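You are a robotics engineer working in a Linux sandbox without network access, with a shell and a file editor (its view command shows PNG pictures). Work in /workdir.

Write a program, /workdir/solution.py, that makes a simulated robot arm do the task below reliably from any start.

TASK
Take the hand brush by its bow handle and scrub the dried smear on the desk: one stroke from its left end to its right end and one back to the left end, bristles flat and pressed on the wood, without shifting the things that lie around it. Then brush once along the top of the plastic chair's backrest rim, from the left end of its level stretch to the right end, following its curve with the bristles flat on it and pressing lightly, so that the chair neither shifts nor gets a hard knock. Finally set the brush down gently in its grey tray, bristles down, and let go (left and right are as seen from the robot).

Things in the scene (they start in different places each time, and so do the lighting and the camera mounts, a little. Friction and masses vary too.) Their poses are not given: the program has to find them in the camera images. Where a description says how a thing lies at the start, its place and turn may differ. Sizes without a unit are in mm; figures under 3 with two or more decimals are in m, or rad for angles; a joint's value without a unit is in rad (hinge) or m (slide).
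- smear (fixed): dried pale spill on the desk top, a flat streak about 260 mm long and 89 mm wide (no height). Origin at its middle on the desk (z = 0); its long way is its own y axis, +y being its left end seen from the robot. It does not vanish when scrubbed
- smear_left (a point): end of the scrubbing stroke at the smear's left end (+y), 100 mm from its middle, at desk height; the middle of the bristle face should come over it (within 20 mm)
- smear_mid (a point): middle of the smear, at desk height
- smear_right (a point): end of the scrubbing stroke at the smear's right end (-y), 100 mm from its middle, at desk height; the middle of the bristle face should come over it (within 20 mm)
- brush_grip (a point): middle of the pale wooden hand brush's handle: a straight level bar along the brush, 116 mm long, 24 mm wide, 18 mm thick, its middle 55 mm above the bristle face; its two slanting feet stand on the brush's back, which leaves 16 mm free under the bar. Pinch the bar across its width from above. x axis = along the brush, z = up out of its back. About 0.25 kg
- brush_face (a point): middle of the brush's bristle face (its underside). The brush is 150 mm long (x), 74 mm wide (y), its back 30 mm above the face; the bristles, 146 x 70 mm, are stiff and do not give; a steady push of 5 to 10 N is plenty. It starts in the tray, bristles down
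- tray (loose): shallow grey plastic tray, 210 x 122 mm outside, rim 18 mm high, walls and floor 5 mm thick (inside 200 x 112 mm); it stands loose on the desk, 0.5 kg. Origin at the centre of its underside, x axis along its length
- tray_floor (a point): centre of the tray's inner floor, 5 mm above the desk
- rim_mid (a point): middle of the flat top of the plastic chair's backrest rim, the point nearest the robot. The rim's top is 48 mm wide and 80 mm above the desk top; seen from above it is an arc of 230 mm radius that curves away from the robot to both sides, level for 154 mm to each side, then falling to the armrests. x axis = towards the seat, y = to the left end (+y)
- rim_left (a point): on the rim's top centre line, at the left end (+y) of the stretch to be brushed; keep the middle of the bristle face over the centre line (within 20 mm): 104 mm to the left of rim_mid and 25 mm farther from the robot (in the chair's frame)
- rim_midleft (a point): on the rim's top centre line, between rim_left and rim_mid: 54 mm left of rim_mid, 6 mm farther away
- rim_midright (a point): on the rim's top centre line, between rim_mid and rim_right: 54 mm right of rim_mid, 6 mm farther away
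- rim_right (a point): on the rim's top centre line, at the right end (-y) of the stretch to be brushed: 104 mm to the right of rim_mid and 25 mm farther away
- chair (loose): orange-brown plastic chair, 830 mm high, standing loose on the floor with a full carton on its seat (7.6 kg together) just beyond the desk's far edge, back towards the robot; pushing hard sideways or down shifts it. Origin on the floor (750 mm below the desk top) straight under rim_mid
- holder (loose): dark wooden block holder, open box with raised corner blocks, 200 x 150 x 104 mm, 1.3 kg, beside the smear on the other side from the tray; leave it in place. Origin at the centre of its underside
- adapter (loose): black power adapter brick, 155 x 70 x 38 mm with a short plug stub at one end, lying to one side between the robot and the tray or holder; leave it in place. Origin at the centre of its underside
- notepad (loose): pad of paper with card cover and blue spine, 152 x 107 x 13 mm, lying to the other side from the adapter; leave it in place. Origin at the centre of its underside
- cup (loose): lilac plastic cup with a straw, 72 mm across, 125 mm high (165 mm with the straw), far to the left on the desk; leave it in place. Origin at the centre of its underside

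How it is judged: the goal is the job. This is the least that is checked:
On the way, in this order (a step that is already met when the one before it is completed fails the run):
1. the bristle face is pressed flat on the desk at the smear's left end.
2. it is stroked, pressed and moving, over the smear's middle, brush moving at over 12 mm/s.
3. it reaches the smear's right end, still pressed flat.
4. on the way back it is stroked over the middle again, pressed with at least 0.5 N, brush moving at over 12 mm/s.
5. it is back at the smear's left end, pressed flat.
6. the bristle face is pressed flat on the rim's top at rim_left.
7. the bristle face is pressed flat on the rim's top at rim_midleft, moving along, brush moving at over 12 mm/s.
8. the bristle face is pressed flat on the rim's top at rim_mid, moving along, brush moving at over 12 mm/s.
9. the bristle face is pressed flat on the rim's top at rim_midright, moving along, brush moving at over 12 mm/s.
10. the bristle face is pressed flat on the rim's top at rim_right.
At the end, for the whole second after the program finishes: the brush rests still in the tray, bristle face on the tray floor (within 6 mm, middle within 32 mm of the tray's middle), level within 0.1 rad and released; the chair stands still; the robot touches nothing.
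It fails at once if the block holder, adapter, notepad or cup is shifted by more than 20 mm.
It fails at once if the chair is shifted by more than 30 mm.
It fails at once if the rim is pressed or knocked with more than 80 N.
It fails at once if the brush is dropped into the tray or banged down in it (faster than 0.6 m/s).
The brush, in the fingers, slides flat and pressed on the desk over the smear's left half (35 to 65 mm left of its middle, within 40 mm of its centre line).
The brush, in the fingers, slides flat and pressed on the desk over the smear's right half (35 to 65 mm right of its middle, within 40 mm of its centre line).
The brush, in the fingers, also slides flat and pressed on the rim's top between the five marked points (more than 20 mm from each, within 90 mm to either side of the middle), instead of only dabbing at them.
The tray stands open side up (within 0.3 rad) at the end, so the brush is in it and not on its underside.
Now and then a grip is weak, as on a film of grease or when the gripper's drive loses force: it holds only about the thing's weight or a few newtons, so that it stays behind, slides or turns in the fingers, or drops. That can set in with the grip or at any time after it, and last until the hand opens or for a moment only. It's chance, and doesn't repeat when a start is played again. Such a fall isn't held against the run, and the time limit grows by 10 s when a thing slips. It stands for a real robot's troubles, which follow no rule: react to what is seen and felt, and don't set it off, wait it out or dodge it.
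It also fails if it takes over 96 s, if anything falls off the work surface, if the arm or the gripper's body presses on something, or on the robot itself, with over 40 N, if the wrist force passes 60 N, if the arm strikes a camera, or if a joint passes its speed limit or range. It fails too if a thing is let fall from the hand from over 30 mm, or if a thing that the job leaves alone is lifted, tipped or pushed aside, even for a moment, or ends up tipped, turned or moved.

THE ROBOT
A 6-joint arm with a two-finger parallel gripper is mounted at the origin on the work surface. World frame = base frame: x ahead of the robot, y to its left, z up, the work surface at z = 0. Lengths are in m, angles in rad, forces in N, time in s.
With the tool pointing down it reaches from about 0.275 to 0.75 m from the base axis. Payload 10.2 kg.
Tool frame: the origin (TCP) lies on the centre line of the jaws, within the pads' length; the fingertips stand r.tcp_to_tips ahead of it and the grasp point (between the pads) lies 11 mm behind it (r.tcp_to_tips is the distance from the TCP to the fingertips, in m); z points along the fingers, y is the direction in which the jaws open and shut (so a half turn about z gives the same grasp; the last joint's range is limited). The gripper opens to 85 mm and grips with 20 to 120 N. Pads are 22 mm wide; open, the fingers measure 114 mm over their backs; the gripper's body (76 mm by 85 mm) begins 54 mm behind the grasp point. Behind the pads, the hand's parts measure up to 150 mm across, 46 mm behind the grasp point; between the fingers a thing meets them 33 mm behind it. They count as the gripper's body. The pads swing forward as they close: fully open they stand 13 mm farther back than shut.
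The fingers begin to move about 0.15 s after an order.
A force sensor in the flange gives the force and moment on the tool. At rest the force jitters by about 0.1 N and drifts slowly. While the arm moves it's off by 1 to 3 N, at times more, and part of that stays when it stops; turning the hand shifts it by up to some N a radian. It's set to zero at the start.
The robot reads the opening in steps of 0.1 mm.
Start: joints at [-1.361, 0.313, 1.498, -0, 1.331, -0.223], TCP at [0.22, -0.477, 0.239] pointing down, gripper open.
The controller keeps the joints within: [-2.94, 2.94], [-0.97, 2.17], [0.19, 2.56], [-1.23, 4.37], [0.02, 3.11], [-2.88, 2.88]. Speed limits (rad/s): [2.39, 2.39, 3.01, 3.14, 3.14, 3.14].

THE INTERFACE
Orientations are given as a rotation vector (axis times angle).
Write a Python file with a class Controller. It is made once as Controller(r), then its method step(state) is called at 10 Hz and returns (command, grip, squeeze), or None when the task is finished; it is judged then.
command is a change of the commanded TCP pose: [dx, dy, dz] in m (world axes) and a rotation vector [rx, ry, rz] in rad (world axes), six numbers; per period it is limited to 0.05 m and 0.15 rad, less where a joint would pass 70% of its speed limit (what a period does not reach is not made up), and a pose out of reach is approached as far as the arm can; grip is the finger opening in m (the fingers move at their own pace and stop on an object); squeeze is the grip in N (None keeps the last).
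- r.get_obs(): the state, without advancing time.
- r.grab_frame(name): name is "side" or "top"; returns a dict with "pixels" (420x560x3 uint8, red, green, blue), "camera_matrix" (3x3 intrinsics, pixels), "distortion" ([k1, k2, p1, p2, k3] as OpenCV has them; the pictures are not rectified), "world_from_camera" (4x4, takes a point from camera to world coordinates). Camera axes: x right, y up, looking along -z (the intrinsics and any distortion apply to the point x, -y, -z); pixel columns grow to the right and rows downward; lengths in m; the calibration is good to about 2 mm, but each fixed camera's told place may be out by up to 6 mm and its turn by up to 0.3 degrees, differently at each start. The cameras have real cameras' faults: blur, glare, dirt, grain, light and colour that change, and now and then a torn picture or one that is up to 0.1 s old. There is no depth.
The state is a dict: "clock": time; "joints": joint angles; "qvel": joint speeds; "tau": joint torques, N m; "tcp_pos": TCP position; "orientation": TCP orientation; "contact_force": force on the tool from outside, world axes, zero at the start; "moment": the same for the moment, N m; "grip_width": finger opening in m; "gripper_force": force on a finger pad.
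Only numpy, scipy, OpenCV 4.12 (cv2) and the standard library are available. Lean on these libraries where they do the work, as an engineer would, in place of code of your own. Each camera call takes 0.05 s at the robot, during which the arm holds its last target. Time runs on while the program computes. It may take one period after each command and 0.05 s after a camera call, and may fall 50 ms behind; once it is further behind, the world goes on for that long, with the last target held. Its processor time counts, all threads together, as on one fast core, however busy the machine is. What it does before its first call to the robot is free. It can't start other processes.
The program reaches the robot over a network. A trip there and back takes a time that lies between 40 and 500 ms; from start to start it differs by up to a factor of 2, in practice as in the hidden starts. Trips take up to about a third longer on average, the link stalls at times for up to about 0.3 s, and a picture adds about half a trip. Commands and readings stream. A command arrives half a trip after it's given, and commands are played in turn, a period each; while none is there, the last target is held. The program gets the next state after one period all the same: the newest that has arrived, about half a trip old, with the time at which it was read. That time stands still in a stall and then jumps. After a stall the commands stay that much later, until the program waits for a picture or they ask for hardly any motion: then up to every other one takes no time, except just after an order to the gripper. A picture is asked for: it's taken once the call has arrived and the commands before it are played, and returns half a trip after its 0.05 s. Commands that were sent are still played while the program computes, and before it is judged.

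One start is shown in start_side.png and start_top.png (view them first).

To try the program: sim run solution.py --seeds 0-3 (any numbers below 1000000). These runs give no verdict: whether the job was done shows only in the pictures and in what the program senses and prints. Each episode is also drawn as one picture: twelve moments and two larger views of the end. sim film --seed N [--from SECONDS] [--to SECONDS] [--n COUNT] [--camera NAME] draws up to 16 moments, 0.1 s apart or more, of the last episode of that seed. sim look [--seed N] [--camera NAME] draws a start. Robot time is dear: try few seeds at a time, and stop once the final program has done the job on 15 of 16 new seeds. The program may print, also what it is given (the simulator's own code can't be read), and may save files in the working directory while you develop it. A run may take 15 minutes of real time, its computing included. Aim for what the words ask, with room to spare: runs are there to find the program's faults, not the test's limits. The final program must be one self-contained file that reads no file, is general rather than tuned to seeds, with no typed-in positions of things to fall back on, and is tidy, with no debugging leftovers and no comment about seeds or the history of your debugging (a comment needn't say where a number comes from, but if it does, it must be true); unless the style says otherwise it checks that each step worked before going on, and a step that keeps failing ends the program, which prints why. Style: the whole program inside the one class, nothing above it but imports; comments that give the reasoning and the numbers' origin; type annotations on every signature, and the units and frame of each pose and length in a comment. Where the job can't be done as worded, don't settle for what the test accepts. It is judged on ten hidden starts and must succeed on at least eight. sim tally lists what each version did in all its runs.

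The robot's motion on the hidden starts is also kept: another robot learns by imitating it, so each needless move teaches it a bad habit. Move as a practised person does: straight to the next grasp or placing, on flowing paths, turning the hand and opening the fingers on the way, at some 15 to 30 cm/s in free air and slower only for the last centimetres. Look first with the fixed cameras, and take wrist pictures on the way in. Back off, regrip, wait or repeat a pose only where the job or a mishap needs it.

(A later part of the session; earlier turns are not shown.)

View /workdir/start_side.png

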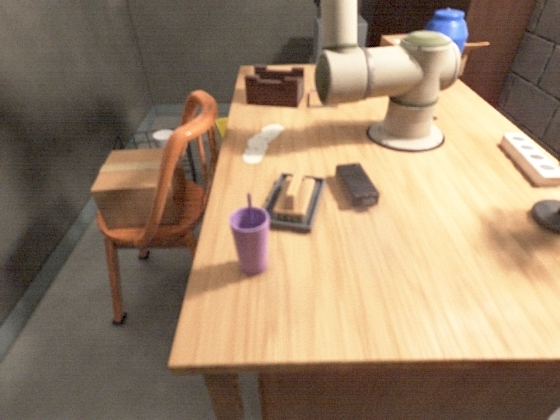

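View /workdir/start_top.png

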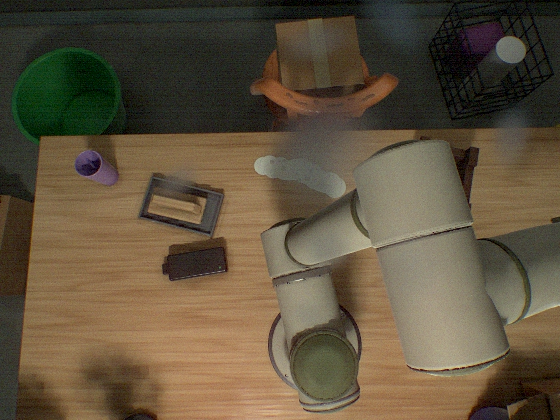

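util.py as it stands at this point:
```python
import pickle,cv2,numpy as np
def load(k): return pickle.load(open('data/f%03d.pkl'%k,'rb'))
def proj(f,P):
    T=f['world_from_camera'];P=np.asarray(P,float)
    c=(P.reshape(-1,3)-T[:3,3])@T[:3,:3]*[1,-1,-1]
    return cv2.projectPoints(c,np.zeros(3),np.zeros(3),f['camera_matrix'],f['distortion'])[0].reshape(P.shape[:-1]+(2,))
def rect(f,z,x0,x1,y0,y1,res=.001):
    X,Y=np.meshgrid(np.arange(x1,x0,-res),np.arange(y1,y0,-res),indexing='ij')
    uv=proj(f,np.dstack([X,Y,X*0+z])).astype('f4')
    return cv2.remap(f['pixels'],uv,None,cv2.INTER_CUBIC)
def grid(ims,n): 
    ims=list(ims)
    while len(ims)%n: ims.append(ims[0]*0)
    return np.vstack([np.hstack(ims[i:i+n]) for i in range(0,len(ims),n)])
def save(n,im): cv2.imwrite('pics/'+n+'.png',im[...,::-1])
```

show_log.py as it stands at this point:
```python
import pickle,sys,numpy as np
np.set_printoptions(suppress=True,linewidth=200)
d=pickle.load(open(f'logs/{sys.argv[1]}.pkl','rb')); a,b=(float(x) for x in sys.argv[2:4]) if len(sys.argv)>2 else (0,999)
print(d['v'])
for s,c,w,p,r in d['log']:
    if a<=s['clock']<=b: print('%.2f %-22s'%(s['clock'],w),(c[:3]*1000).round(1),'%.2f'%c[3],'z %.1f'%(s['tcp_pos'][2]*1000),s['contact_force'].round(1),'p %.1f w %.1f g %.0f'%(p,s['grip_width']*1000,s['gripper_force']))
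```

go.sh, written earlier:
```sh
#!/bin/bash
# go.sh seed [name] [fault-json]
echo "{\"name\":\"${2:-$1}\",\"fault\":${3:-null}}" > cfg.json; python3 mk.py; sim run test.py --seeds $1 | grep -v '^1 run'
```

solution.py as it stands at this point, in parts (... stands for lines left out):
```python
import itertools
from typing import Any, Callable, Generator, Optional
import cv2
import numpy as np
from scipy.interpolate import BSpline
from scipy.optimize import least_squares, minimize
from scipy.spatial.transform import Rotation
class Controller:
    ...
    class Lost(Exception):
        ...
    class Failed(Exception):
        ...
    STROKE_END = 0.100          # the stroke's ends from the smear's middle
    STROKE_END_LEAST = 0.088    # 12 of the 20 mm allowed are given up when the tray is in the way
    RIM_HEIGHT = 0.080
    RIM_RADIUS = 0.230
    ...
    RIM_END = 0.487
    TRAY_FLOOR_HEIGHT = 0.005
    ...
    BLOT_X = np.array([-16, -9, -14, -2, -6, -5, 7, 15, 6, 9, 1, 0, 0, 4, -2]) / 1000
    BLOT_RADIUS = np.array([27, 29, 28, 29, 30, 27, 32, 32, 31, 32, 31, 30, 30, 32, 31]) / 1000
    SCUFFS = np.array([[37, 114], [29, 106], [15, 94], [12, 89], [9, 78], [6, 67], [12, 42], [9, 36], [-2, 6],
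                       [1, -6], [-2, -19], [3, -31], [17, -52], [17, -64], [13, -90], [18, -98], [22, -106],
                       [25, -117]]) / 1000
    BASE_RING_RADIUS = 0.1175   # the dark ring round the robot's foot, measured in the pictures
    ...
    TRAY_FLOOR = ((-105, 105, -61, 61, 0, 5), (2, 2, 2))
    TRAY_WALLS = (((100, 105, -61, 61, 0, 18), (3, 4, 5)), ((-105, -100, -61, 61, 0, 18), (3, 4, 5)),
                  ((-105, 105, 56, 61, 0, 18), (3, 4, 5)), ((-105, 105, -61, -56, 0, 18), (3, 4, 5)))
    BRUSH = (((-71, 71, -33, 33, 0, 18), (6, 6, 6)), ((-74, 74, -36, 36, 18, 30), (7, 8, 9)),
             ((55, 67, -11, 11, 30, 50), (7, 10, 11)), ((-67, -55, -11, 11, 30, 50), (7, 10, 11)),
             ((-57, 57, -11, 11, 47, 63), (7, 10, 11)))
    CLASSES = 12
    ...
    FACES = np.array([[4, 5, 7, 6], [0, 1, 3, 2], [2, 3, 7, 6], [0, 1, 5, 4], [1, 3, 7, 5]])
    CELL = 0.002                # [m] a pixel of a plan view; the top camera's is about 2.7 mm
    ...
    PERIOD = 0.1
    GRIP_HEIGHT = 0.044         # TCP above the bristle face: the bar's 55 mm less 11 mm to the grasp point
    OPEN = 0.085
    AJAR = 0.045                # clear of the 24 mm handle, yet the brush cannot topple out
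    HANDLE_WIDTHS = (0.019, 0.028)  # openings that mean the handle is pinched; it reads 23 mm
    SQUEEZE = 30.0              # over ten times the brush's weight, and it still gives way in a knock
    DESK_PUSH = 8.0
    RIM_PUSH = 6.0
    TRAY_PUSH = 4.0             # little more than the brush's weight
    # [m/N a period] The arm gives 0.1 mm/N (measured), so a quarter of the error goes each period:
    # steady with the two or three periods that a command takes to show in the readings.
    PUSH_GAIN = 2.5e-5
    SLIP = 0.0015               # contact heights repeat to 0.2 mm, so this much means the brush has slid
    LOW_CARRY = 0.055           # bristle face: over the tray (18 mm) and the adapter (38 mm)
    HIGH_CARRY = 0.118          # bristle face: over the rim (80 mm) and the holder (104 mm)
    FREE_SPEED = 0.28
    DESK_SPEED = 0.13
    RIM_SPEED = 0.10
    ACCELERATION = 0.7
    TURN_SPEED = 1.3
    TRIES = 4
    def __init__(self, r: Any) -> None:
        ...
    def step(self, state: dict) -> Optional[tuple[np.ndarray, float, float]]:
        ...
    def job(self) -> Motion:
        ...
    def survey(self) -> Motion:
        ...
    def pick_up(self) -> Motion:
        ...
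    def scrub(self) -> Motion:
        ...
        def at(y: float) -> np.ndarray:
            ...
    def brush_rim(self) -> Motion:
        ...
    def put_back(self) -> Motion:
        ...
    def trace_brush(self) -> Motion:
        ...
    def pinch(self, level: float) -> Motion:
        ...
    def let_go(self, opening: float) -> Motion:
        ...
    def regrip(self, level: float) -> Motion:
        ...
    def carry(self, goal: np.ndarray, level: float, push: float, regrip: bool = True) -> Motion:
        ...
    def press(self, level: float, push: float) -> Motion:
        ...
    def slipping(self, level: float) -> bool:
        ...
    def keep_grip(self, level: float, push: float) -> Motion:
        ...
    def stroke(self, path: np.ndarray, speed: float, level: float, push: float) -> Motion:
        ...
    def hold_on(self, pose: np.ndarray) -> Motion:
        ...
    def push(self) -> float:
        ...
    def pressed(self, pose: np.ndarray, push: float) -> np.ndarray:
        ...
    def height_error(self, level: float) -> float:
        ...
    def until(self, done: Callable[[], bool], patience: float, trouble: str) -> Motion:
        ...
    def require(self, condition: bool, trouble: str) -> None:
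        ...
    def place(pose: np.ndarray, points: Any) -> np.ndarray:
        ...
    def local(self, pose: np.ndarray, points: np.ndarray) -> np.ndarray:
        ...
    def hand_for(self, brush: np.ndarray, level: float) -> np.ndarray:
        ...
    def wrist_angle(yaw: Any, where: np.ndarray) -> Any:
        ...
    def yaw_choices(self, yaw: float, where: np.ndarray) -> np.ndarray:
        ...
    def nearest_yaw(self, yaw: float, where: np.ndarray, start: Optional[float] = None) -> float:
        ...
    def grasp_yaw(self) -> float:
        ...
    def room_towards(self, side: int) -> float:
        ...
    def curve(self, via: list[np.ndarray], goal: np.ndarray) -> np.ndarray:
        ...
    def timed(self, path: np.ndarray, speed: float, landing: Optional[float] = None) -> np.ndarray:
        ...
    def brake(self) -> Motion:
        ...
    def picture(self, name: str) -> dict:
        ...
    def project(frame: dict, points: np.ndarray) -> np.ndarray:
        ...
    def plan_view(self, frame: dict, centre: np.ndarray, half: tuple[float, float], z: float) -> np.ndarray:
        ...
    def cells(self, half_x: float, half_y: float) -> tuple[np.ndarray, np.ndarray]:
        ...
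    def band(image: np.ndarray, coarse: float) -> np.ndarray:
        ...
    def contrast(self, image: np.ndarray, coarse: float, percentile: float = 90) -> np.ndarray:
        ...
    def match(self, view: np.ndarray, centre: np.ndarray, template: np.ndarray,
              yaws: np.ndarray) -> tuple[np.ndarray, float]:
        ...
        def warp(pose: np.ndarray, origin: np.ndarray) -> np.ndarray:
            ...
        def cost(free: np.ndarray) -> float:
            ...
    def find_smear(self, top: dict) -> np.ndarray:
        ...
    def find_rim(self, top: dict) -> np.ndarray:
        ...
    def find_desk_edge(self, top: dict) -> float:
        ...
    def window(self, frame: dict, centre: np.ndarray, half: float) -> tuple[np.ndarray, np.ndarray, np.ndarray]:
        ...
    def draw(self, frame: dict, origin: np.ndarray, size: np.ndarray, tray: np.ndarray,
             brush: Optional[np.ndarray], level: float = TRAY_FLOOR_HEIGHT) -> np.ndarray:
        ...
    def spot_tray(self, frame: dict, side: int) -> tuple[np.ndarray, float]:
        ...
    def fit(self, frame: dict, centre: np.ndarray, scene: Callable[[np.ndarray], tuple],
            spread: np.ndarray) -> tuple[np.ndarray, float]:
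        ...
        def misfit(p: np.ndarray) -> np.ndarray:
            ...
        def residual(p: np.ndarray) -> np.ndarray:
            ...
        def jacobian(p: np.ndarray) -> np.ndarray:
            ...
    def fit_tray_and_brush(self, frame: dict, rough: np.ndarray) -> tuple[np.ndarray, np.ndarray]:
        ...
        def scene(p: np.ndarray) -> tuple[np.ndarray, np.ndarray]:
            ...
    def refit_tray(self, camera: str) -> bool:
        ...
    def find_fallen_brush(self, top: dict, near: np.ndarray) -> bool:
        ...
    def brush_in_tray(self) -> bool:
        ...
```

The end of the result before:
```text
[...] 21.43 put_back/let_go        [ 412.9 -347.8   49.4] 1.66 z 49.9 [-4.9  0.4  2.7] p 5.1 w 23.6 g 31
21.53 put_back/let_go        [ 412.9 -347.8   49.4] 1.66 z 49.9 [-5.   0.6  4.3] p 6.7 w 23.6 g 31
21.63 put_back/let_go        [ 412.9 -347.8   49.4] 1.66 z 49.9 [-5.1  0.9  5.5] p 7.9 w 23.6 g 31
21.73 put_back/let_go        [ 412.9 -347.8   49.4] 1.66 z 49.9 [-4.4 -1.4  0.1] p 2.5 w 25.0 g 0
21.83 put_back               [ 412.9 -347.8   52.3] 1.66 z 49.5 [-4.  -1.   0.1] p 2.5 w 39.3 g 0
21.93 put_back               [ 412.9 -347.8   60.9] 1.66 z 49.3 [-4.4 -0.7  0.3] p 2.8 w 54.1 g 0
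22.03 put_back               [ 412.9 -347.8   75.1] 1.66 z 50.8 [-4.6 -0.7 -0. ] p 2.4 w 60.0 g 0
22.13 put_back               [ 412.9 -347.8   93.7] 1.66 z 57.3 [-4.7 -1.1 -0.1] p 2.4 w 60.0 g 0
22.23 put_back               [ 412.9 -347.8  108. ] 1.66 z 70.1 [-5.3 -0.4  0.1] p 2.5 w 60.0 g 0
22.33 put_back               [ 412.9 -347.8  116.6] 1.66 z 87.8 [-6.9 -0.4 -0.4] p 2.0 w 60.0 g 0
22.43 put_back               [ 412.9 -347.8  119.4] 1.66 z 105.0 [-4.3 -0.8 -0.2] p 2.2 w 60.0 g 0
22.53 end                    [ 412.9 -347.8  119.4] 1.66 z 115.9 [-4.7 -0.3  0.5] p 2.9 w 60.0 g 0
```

```bash
cd /workdir; sed -i 's/LOW_CARRY = 0.055 /LOW_CARRY = 0.065 /' solution.py; for s in 11 12 3 8 40 41 42 43; do ./go.sh $s; done
```

```text
seed 11: ran (23.31 s, 0.38 s of it while the program computed)
  peaks (forces smoothed over 0.04 s; joint_speed as a share of its limit): {'wrist_N': 12.51, 'joint_speed': 0.38}
  printed:
    The tray lies at the smear's very end: the brush may have to nudge it aside.
    Done: smear scrubbed, rim brushed, brush in its tray.
seed 11 drawn, picture: /workdir/pics/film_44_11.png
seed 12: ran (25.82 s, 0.48 s of it while the program computed)
  peaks (forces smoothed over 0.04 s; joint_speed as a share of its limit): {'wrist_N': 9.08, 'joint_speed': 0.41}
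  printed:
    Done: smear scrubbed, rim brushed, brush in its tray.
seed 12 drawn, picture: /workdir/pics/film_45_12.png
seed 3: ran (25.55 s, 0.39 s of it while the program computed)
  peaks (forces smoothed over 0.04 s; joint_speed as a share of its limit): {'wrist_N': 9.44, 'joint_speed': 0.29}
  printed:
    Done: smear scrubbed, rim brushed, brush in its tray.
seed 3 drawn, picture: /workdir/pics/film_46_3.png
seed 8: ran (23.08 s, 0.41 s of it while the program computed)
  peaks (forces smoothed over 0.04 s; joint_speed as a share of its limit): {'wrist_N': 10.92, 'joint_speed': 0.34}
  printed:
    Done: smear scrubbed, rim brushed, brush in its tray.
seed 8 drawn, picture: /workdir/pics/film_47_8.png
seed 40: ran (24.63 s, 0.42 s of it while the program computed)
  peaks (forces smoothed over 0.04 s; joint_speed as a share of its limit): {'wrist_N': 13.23, 'joint_speed': 0.39}
  printed:
    Done: smear scrubbed, rim brushed, brush in its tray.
seed 40 drawn, picture: /workdir/pics/film_48_40.png
seed 41: ran (23.91 s, 0.31 s of it while the program computed)
  peaks (forces smoothed over 0.04 s; joint_speed as a share of its limit): {'wrist_N': 18.25, 'joint_speed': 0.34}
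  printed:
    Done: smear scrubbed, rim brushed, brush in its tray.
seed 41 drawn, picture: /workdir/pics/film_49_41.png
seed 42: ran (22.51 s, 0.39 s of it while the program computed)
  peaks (forces smoothed over 0.04 s; joint_speed as a share of its limit): {'wrist_N': 11.79, 'joint_speed': 0.29}
  printed:
    Done: smear scrubbed, rim brushed, brush in its tray.
seed 42 drawn, picture: /workdir/pics/film_50_42.png
seed 43: ran (22.92 s, 0.35 s of it while the program computed)
  peaks (forces smoothed over 0.04 s; joint_speed as a share of its limit): {'wrist_N': 9.78, 'joint_speed': 0.3}
  printed:
    Done: smear scrubbed, rim brushed, brush in its tray.
seed 43 drawn, picture: /workdir/pics/film_51_43.png
```

View /workdir/pics/film_44_11.png

```bash
cd /workdir; ./go.sh 12 d1 '["scrub/carry",12,4,0.04]'; ./go.sh 8 d2 '["scrub/carry",17,4,0.04]'; ./go.sh 3 d3 '["put_back/carry",17,4,0.04]'; ./go.sh 6 d4 '["put_back/carry",24,4,0.04]'; ./go.sh 40 d5 '["brush_rim/carry",3,4,0.04]';  ./go.sh 18 d6 '["scrub/carry",6,4,0.04]'; python3 -c "
from util import *
ims=[]
for k in range(1,7):
    d=pickle.load(open(f'logs/d{k}.pkl','rb')); ims.append(d['pics'][-1][2]['pixels'])
save('a',grid(ims,3))"
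```

View /workdir/pics/a.png

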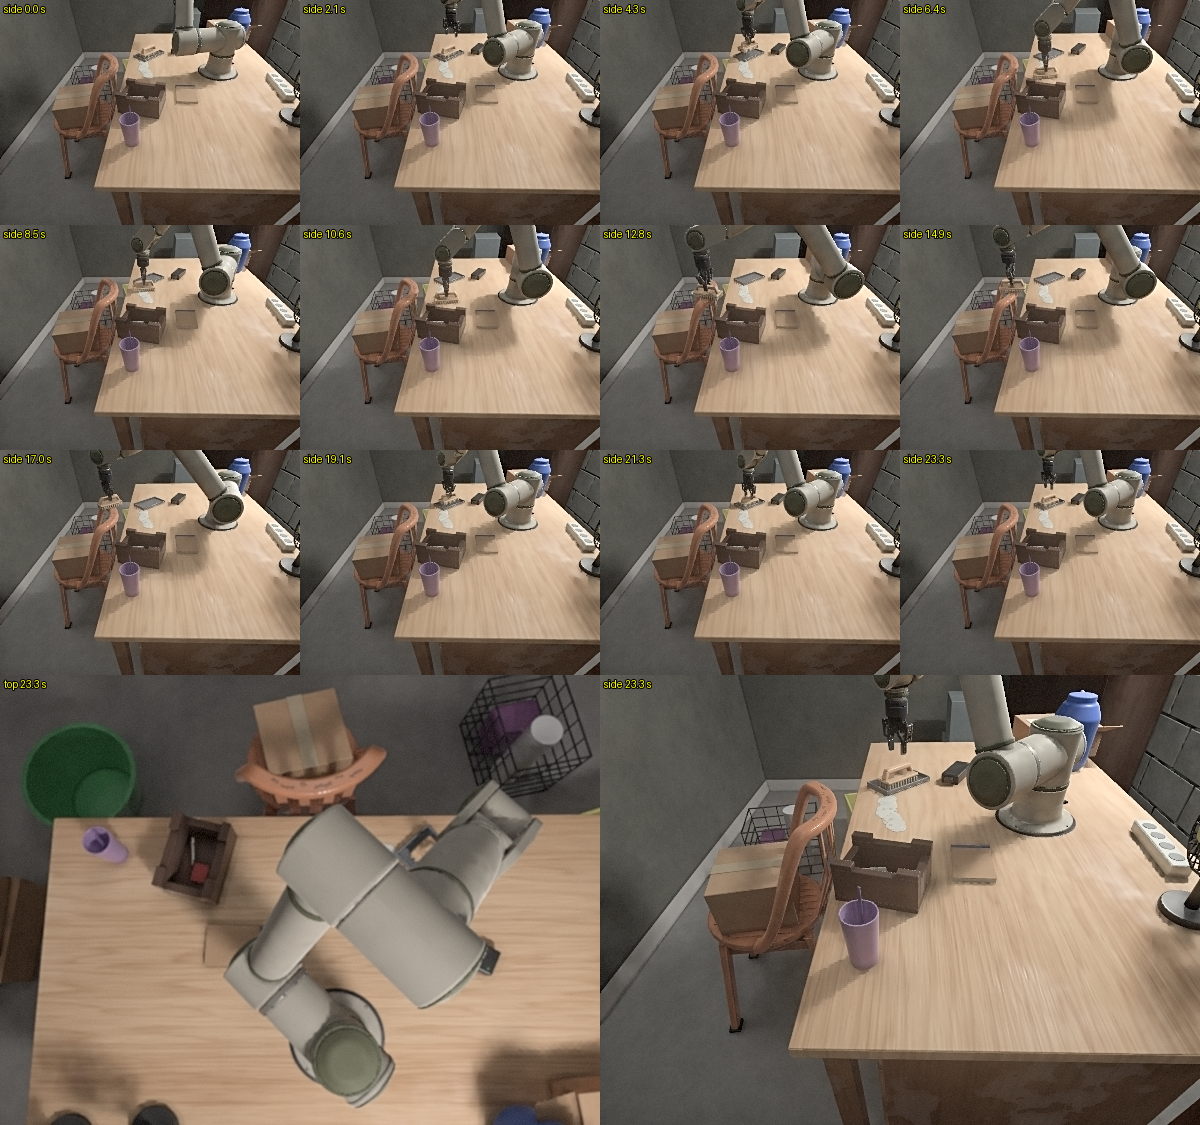

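```text
seed 12: ran (12.18 s, 0.47 s of it while the program computed)
  peaks (forces smoothed over 0.04 s; joint_speed as a share of its limit): {'wrist_N': 4.75, 'joint_speed': 0.41}
  printed:
    While trying to scrub the smear: the brush slipped out of the fingers.
    Stopped: the brush is not to be seen standing on its bristles.
seed 12 drawn, picture: /workdir/pics/film_52_12.png
seed 8: ran (10.44 s, 0.31 s of it while the program computed)
  peaks (forces smoothed over 0.04 s; joint_speed as a share of its limit): {'wrist_N': 7.43, 'joint_speed': 0.34}
  printed:
    While trying to scrub the smear: the brush slipped out of the fingers.
    Stopped: the brush is not to be seen standing on its bristles.
seed 8 drawn, picture: /workdir/pics/film_53_8.png
seed 3: ran (25.61 s, 0.41 s of it while the program computed)
  peaks (forces smoothed over 0.04 s; joint_speed as a share of its limit): {'wrist_N': 10.16, 'joint_speed': 0.29}
  printed:
    While trying to put the brush back: the brush slipped out of the fingers.
    Stopped: the brush is not to be seen standing on its bristles.
seed 3 drawn, picture: /workdir/pics/film_54_3.png
seed 6: stopped at 20.71 s: the force at the wrist passed 60 N (20.71 s, 0.42 s of it while the program computed)
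  peaks (forces smoothed over 0.04 s; joint_speed as a share of its limit): {'wrist_N': 71.55, 'joint_speed': 0.33}
seed 6 drawn, picture: /workdir/pics/film_55_6.png
seed 40: ran (17.44 s, 0.41 s of it while the program computed)
  peaks (forces smoothed over 0.04 s; joint_speed as a share of its limit): {'wrist_N': 7.65, 'joint_speed': 0.33}
  printed:
    While trying to brush the rim: the brush slipped out of the fingers.
    Stopped: the brush is not to be seen standing on its bristles.
seed 40 drawn, picture: /workdir/pics/film_56_40.png
seed 18: ran (11.29 s, 0.39 s of it while the program computed)
  peaks (forces smoothed over 0.04 s; joint_speed as a share of its limit): {'wrist_N': 9.6, 'joint_speed': 0.39}
  printed:
    While trying to scrub the smear: the brush slipped out of the fingers.
    Stopped: the brush is not to be seen standing on its bristles.
seed 18 drawn, picture: /workdir/pics/film_57_18.png
Traceback (most recent call last):
  File "<string>", line 5, in <module>
    d=pickle.load(open(f'logs/d{k}.pkl','rb')); ims.append(d['pics'][-1][2]['pixels'])
                  ~~~~^^^^^^^^^^^^^^^^^^^^^^^
FileNotFoundError: [Errno 2] No such file or directory: 'logs/d4.pkl'
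```

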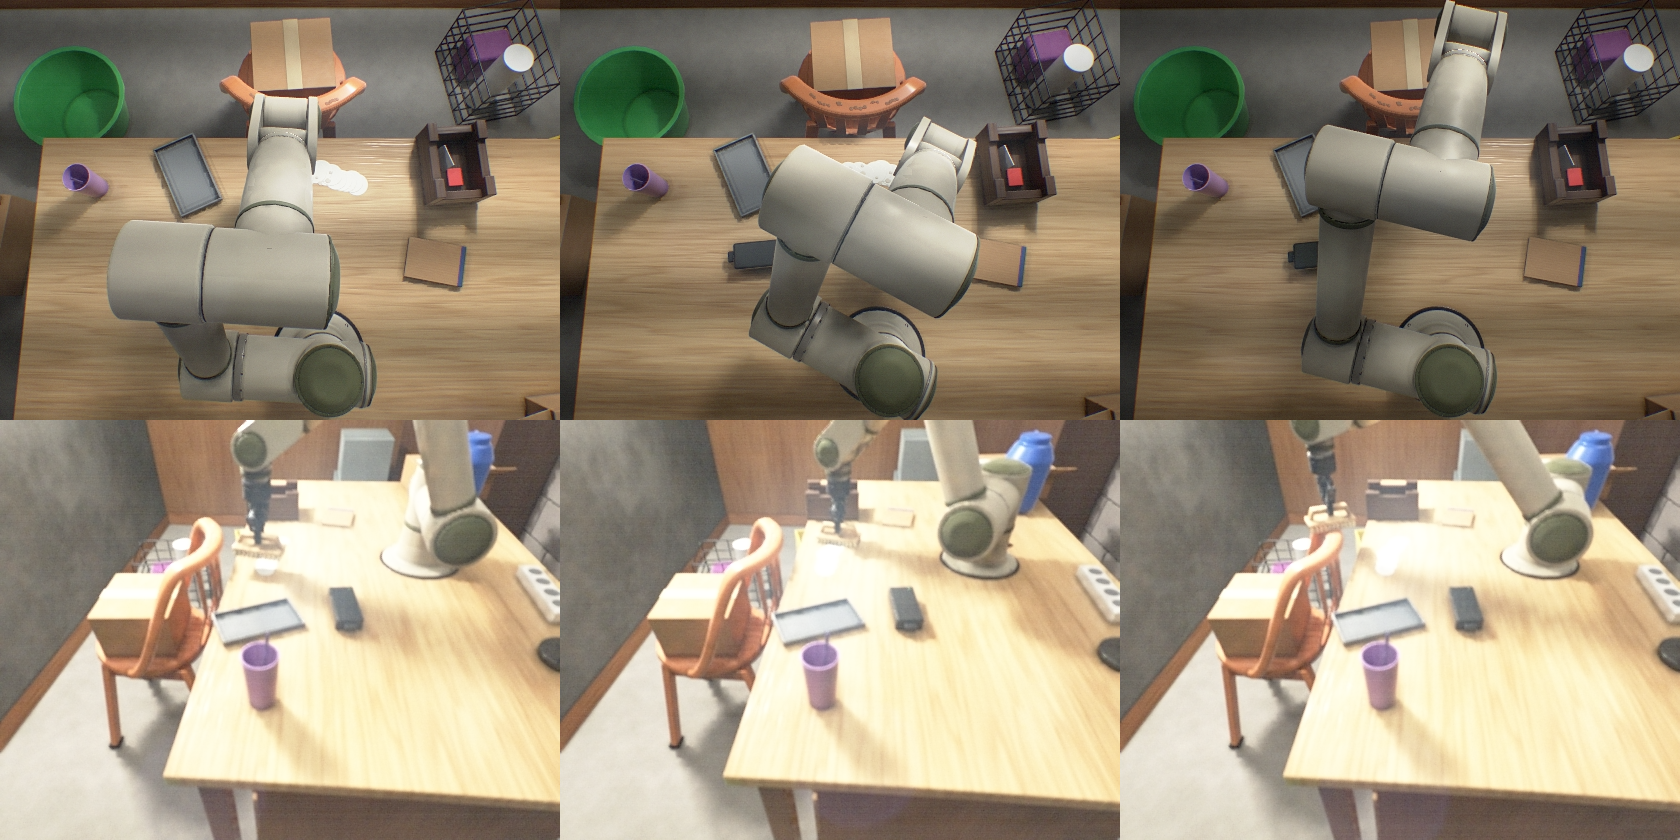

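```bash
cd /workdir; python3 -c "
from util import *
ims=[]
for k in (1,2,3,5,6):
    d=pickle.load(open(f'logs/d{k}.pkl','rb')); ims.append(d['pics'][-1][2]['pixels'])
save('a',grid(ims,3))"; python3 show_log.py d1 6.5 8.5;python3 show_log.py 41 | awk '{print}' | awk 'NR%1==0' | grep -n -E "p (1[2-9]|-?2[0-9])" 
```

View /workdir/pics/a.png

```text
{'smear': array([ 0.46217083, -0.01110534, -0.0322581 ]), 'rim': array([ 0.65045983, -0.03683136,  0.0501263 ]), 'tray': array([0.37361581, 0.36574503, 2.37988389]), 'brush': array([0.37235957, 0.35462046, 2.33721376]), 'along': 0.0, 'desk_edge': 0.5863153302534684, 'shifts': {'top': array([-2.31228682, -0.02782496])}}
6.51 scrub/carry            [388.1 309.7 105.9] 2.39 z 98.6 [-1.4  6.2 -1.6] p 0.2 w 23.6 g 30
6.61 scrub/carry            [395.9 287.4 108. ] 2.45 z 103.5 [ 0.3  5.7 -1.6] p 0.0 w 23.6 g 30
6.71 scrub/carry            [403.2 266.6 109.1] 2.53 z 106.8 [-0.5 -1.   0.2] p 1.8 w 23.6 g 30
6.81 scrub/carry            [410.1 246.9 109.7] 2.61 z 108.7 [ 0.9 -2.2  0.3] p 1.9 w 23.6 g 30
6.91 scrub/carry            [416.8 227.8 109.9] 2.70 z 109.7 [0.9 0.  0.1] p 1.6 w 23.6 g 30
7.01 scrub/carry            [423.4 208.8 109.9] 2.78 z 110.1 [ 1.2 -0.2 -1.3] p 0.0 w 23.6 g 30
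7.11 scrub/carry            [430.1 189.6 109.5] 2.87 z 110.3 [ 1.2  0.2 -1.7] p -0.3 w 23.6 g 30
7.21 scrub/carry            [437.1 169.5 108.8] 2.95 z 110.2 [-0.5 -0.6 -0.6] p 0.7 w 23.6 g 30
7.31 scrub/carry            [444.6 148.2 107.4] 3.02 z 109.8 [ 0.3 -0.7 -1.5] p -0.1 w 23.6 g 30
7.41 scrub/carry            [452.6 125.5 104.6] 3.07 z 109.1 [ 2.1 -0.3  1.9] p 3.2 w 30.6 g 0
7.51 scrub/carry            [459.5 105.8 100.2] 3.10 z 107.7 [2.  0.4 1.7] p 3.0 w 39.9 g 0
7.61 scrub/carry            [464.1  92.6  93.7] 3.11 z 104.9 [ 1.5 -3.6  3.1] p 4.4 w 39.9 g 0
7.71 scrub/carry            [465.4  88.8  85.2] 3.11 z 100.4 [ 2.3 -6.   2.3] p 3.3 w 39.9 g 0
7.80 scrub/carry            [465.4  88.8  72.4] 3.11 z 94.2 [2.1 1.3 0.7] p 1.3 w 34.0 g 0
7.91 trace_brush/brake      [465.4  88.8  72.4] 3.11 z 84.7 [ 1.1 -3.3  2.9] p 3.5 w 17.9 g 0
8.00 trace_brush/brake      [465.4  88.8  72.4] 3.11 z 72.5 [ 2.2  0.1 -0.3] p 0.3 w 4.2 g 0
8.11 trace_brush            [465.4  88.9  75.8] 3.11 z 71.3 [1.8 0.1 0.2] p 0.8 w 0.0 g 0
8.21 trace_brush            [464.9  89.4  86.1] 3.11 z 72.3 [ 3.3  0.5 -2.3] p -1.7 w 7.2 g 0
8.31 trace_brush            [462.8  91.8 102.9] 3.11 z 76.2 [ 4.3 -0.3 -4. ] p -3.4 w 22.0 g 0
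8.41 trace_brush            [457.   98.6 125. ] 3.11 z 87.2 [ 5.2 -1.1 -3.3] p -2.7 w 37.0 g 0
62:6.61 scrub/carry            [437.1 103.7  45. ] 0.33 z 45.0 [-3.4 -0.9  9.6] p 12.3 w 23.6 g 32
127:13.28 brush_rim/carry        [667.5 137.8 125.2] -0.55 z 125.0 [-4.5  1.5 12.2] p 15.6 w 23.6 g 32
```

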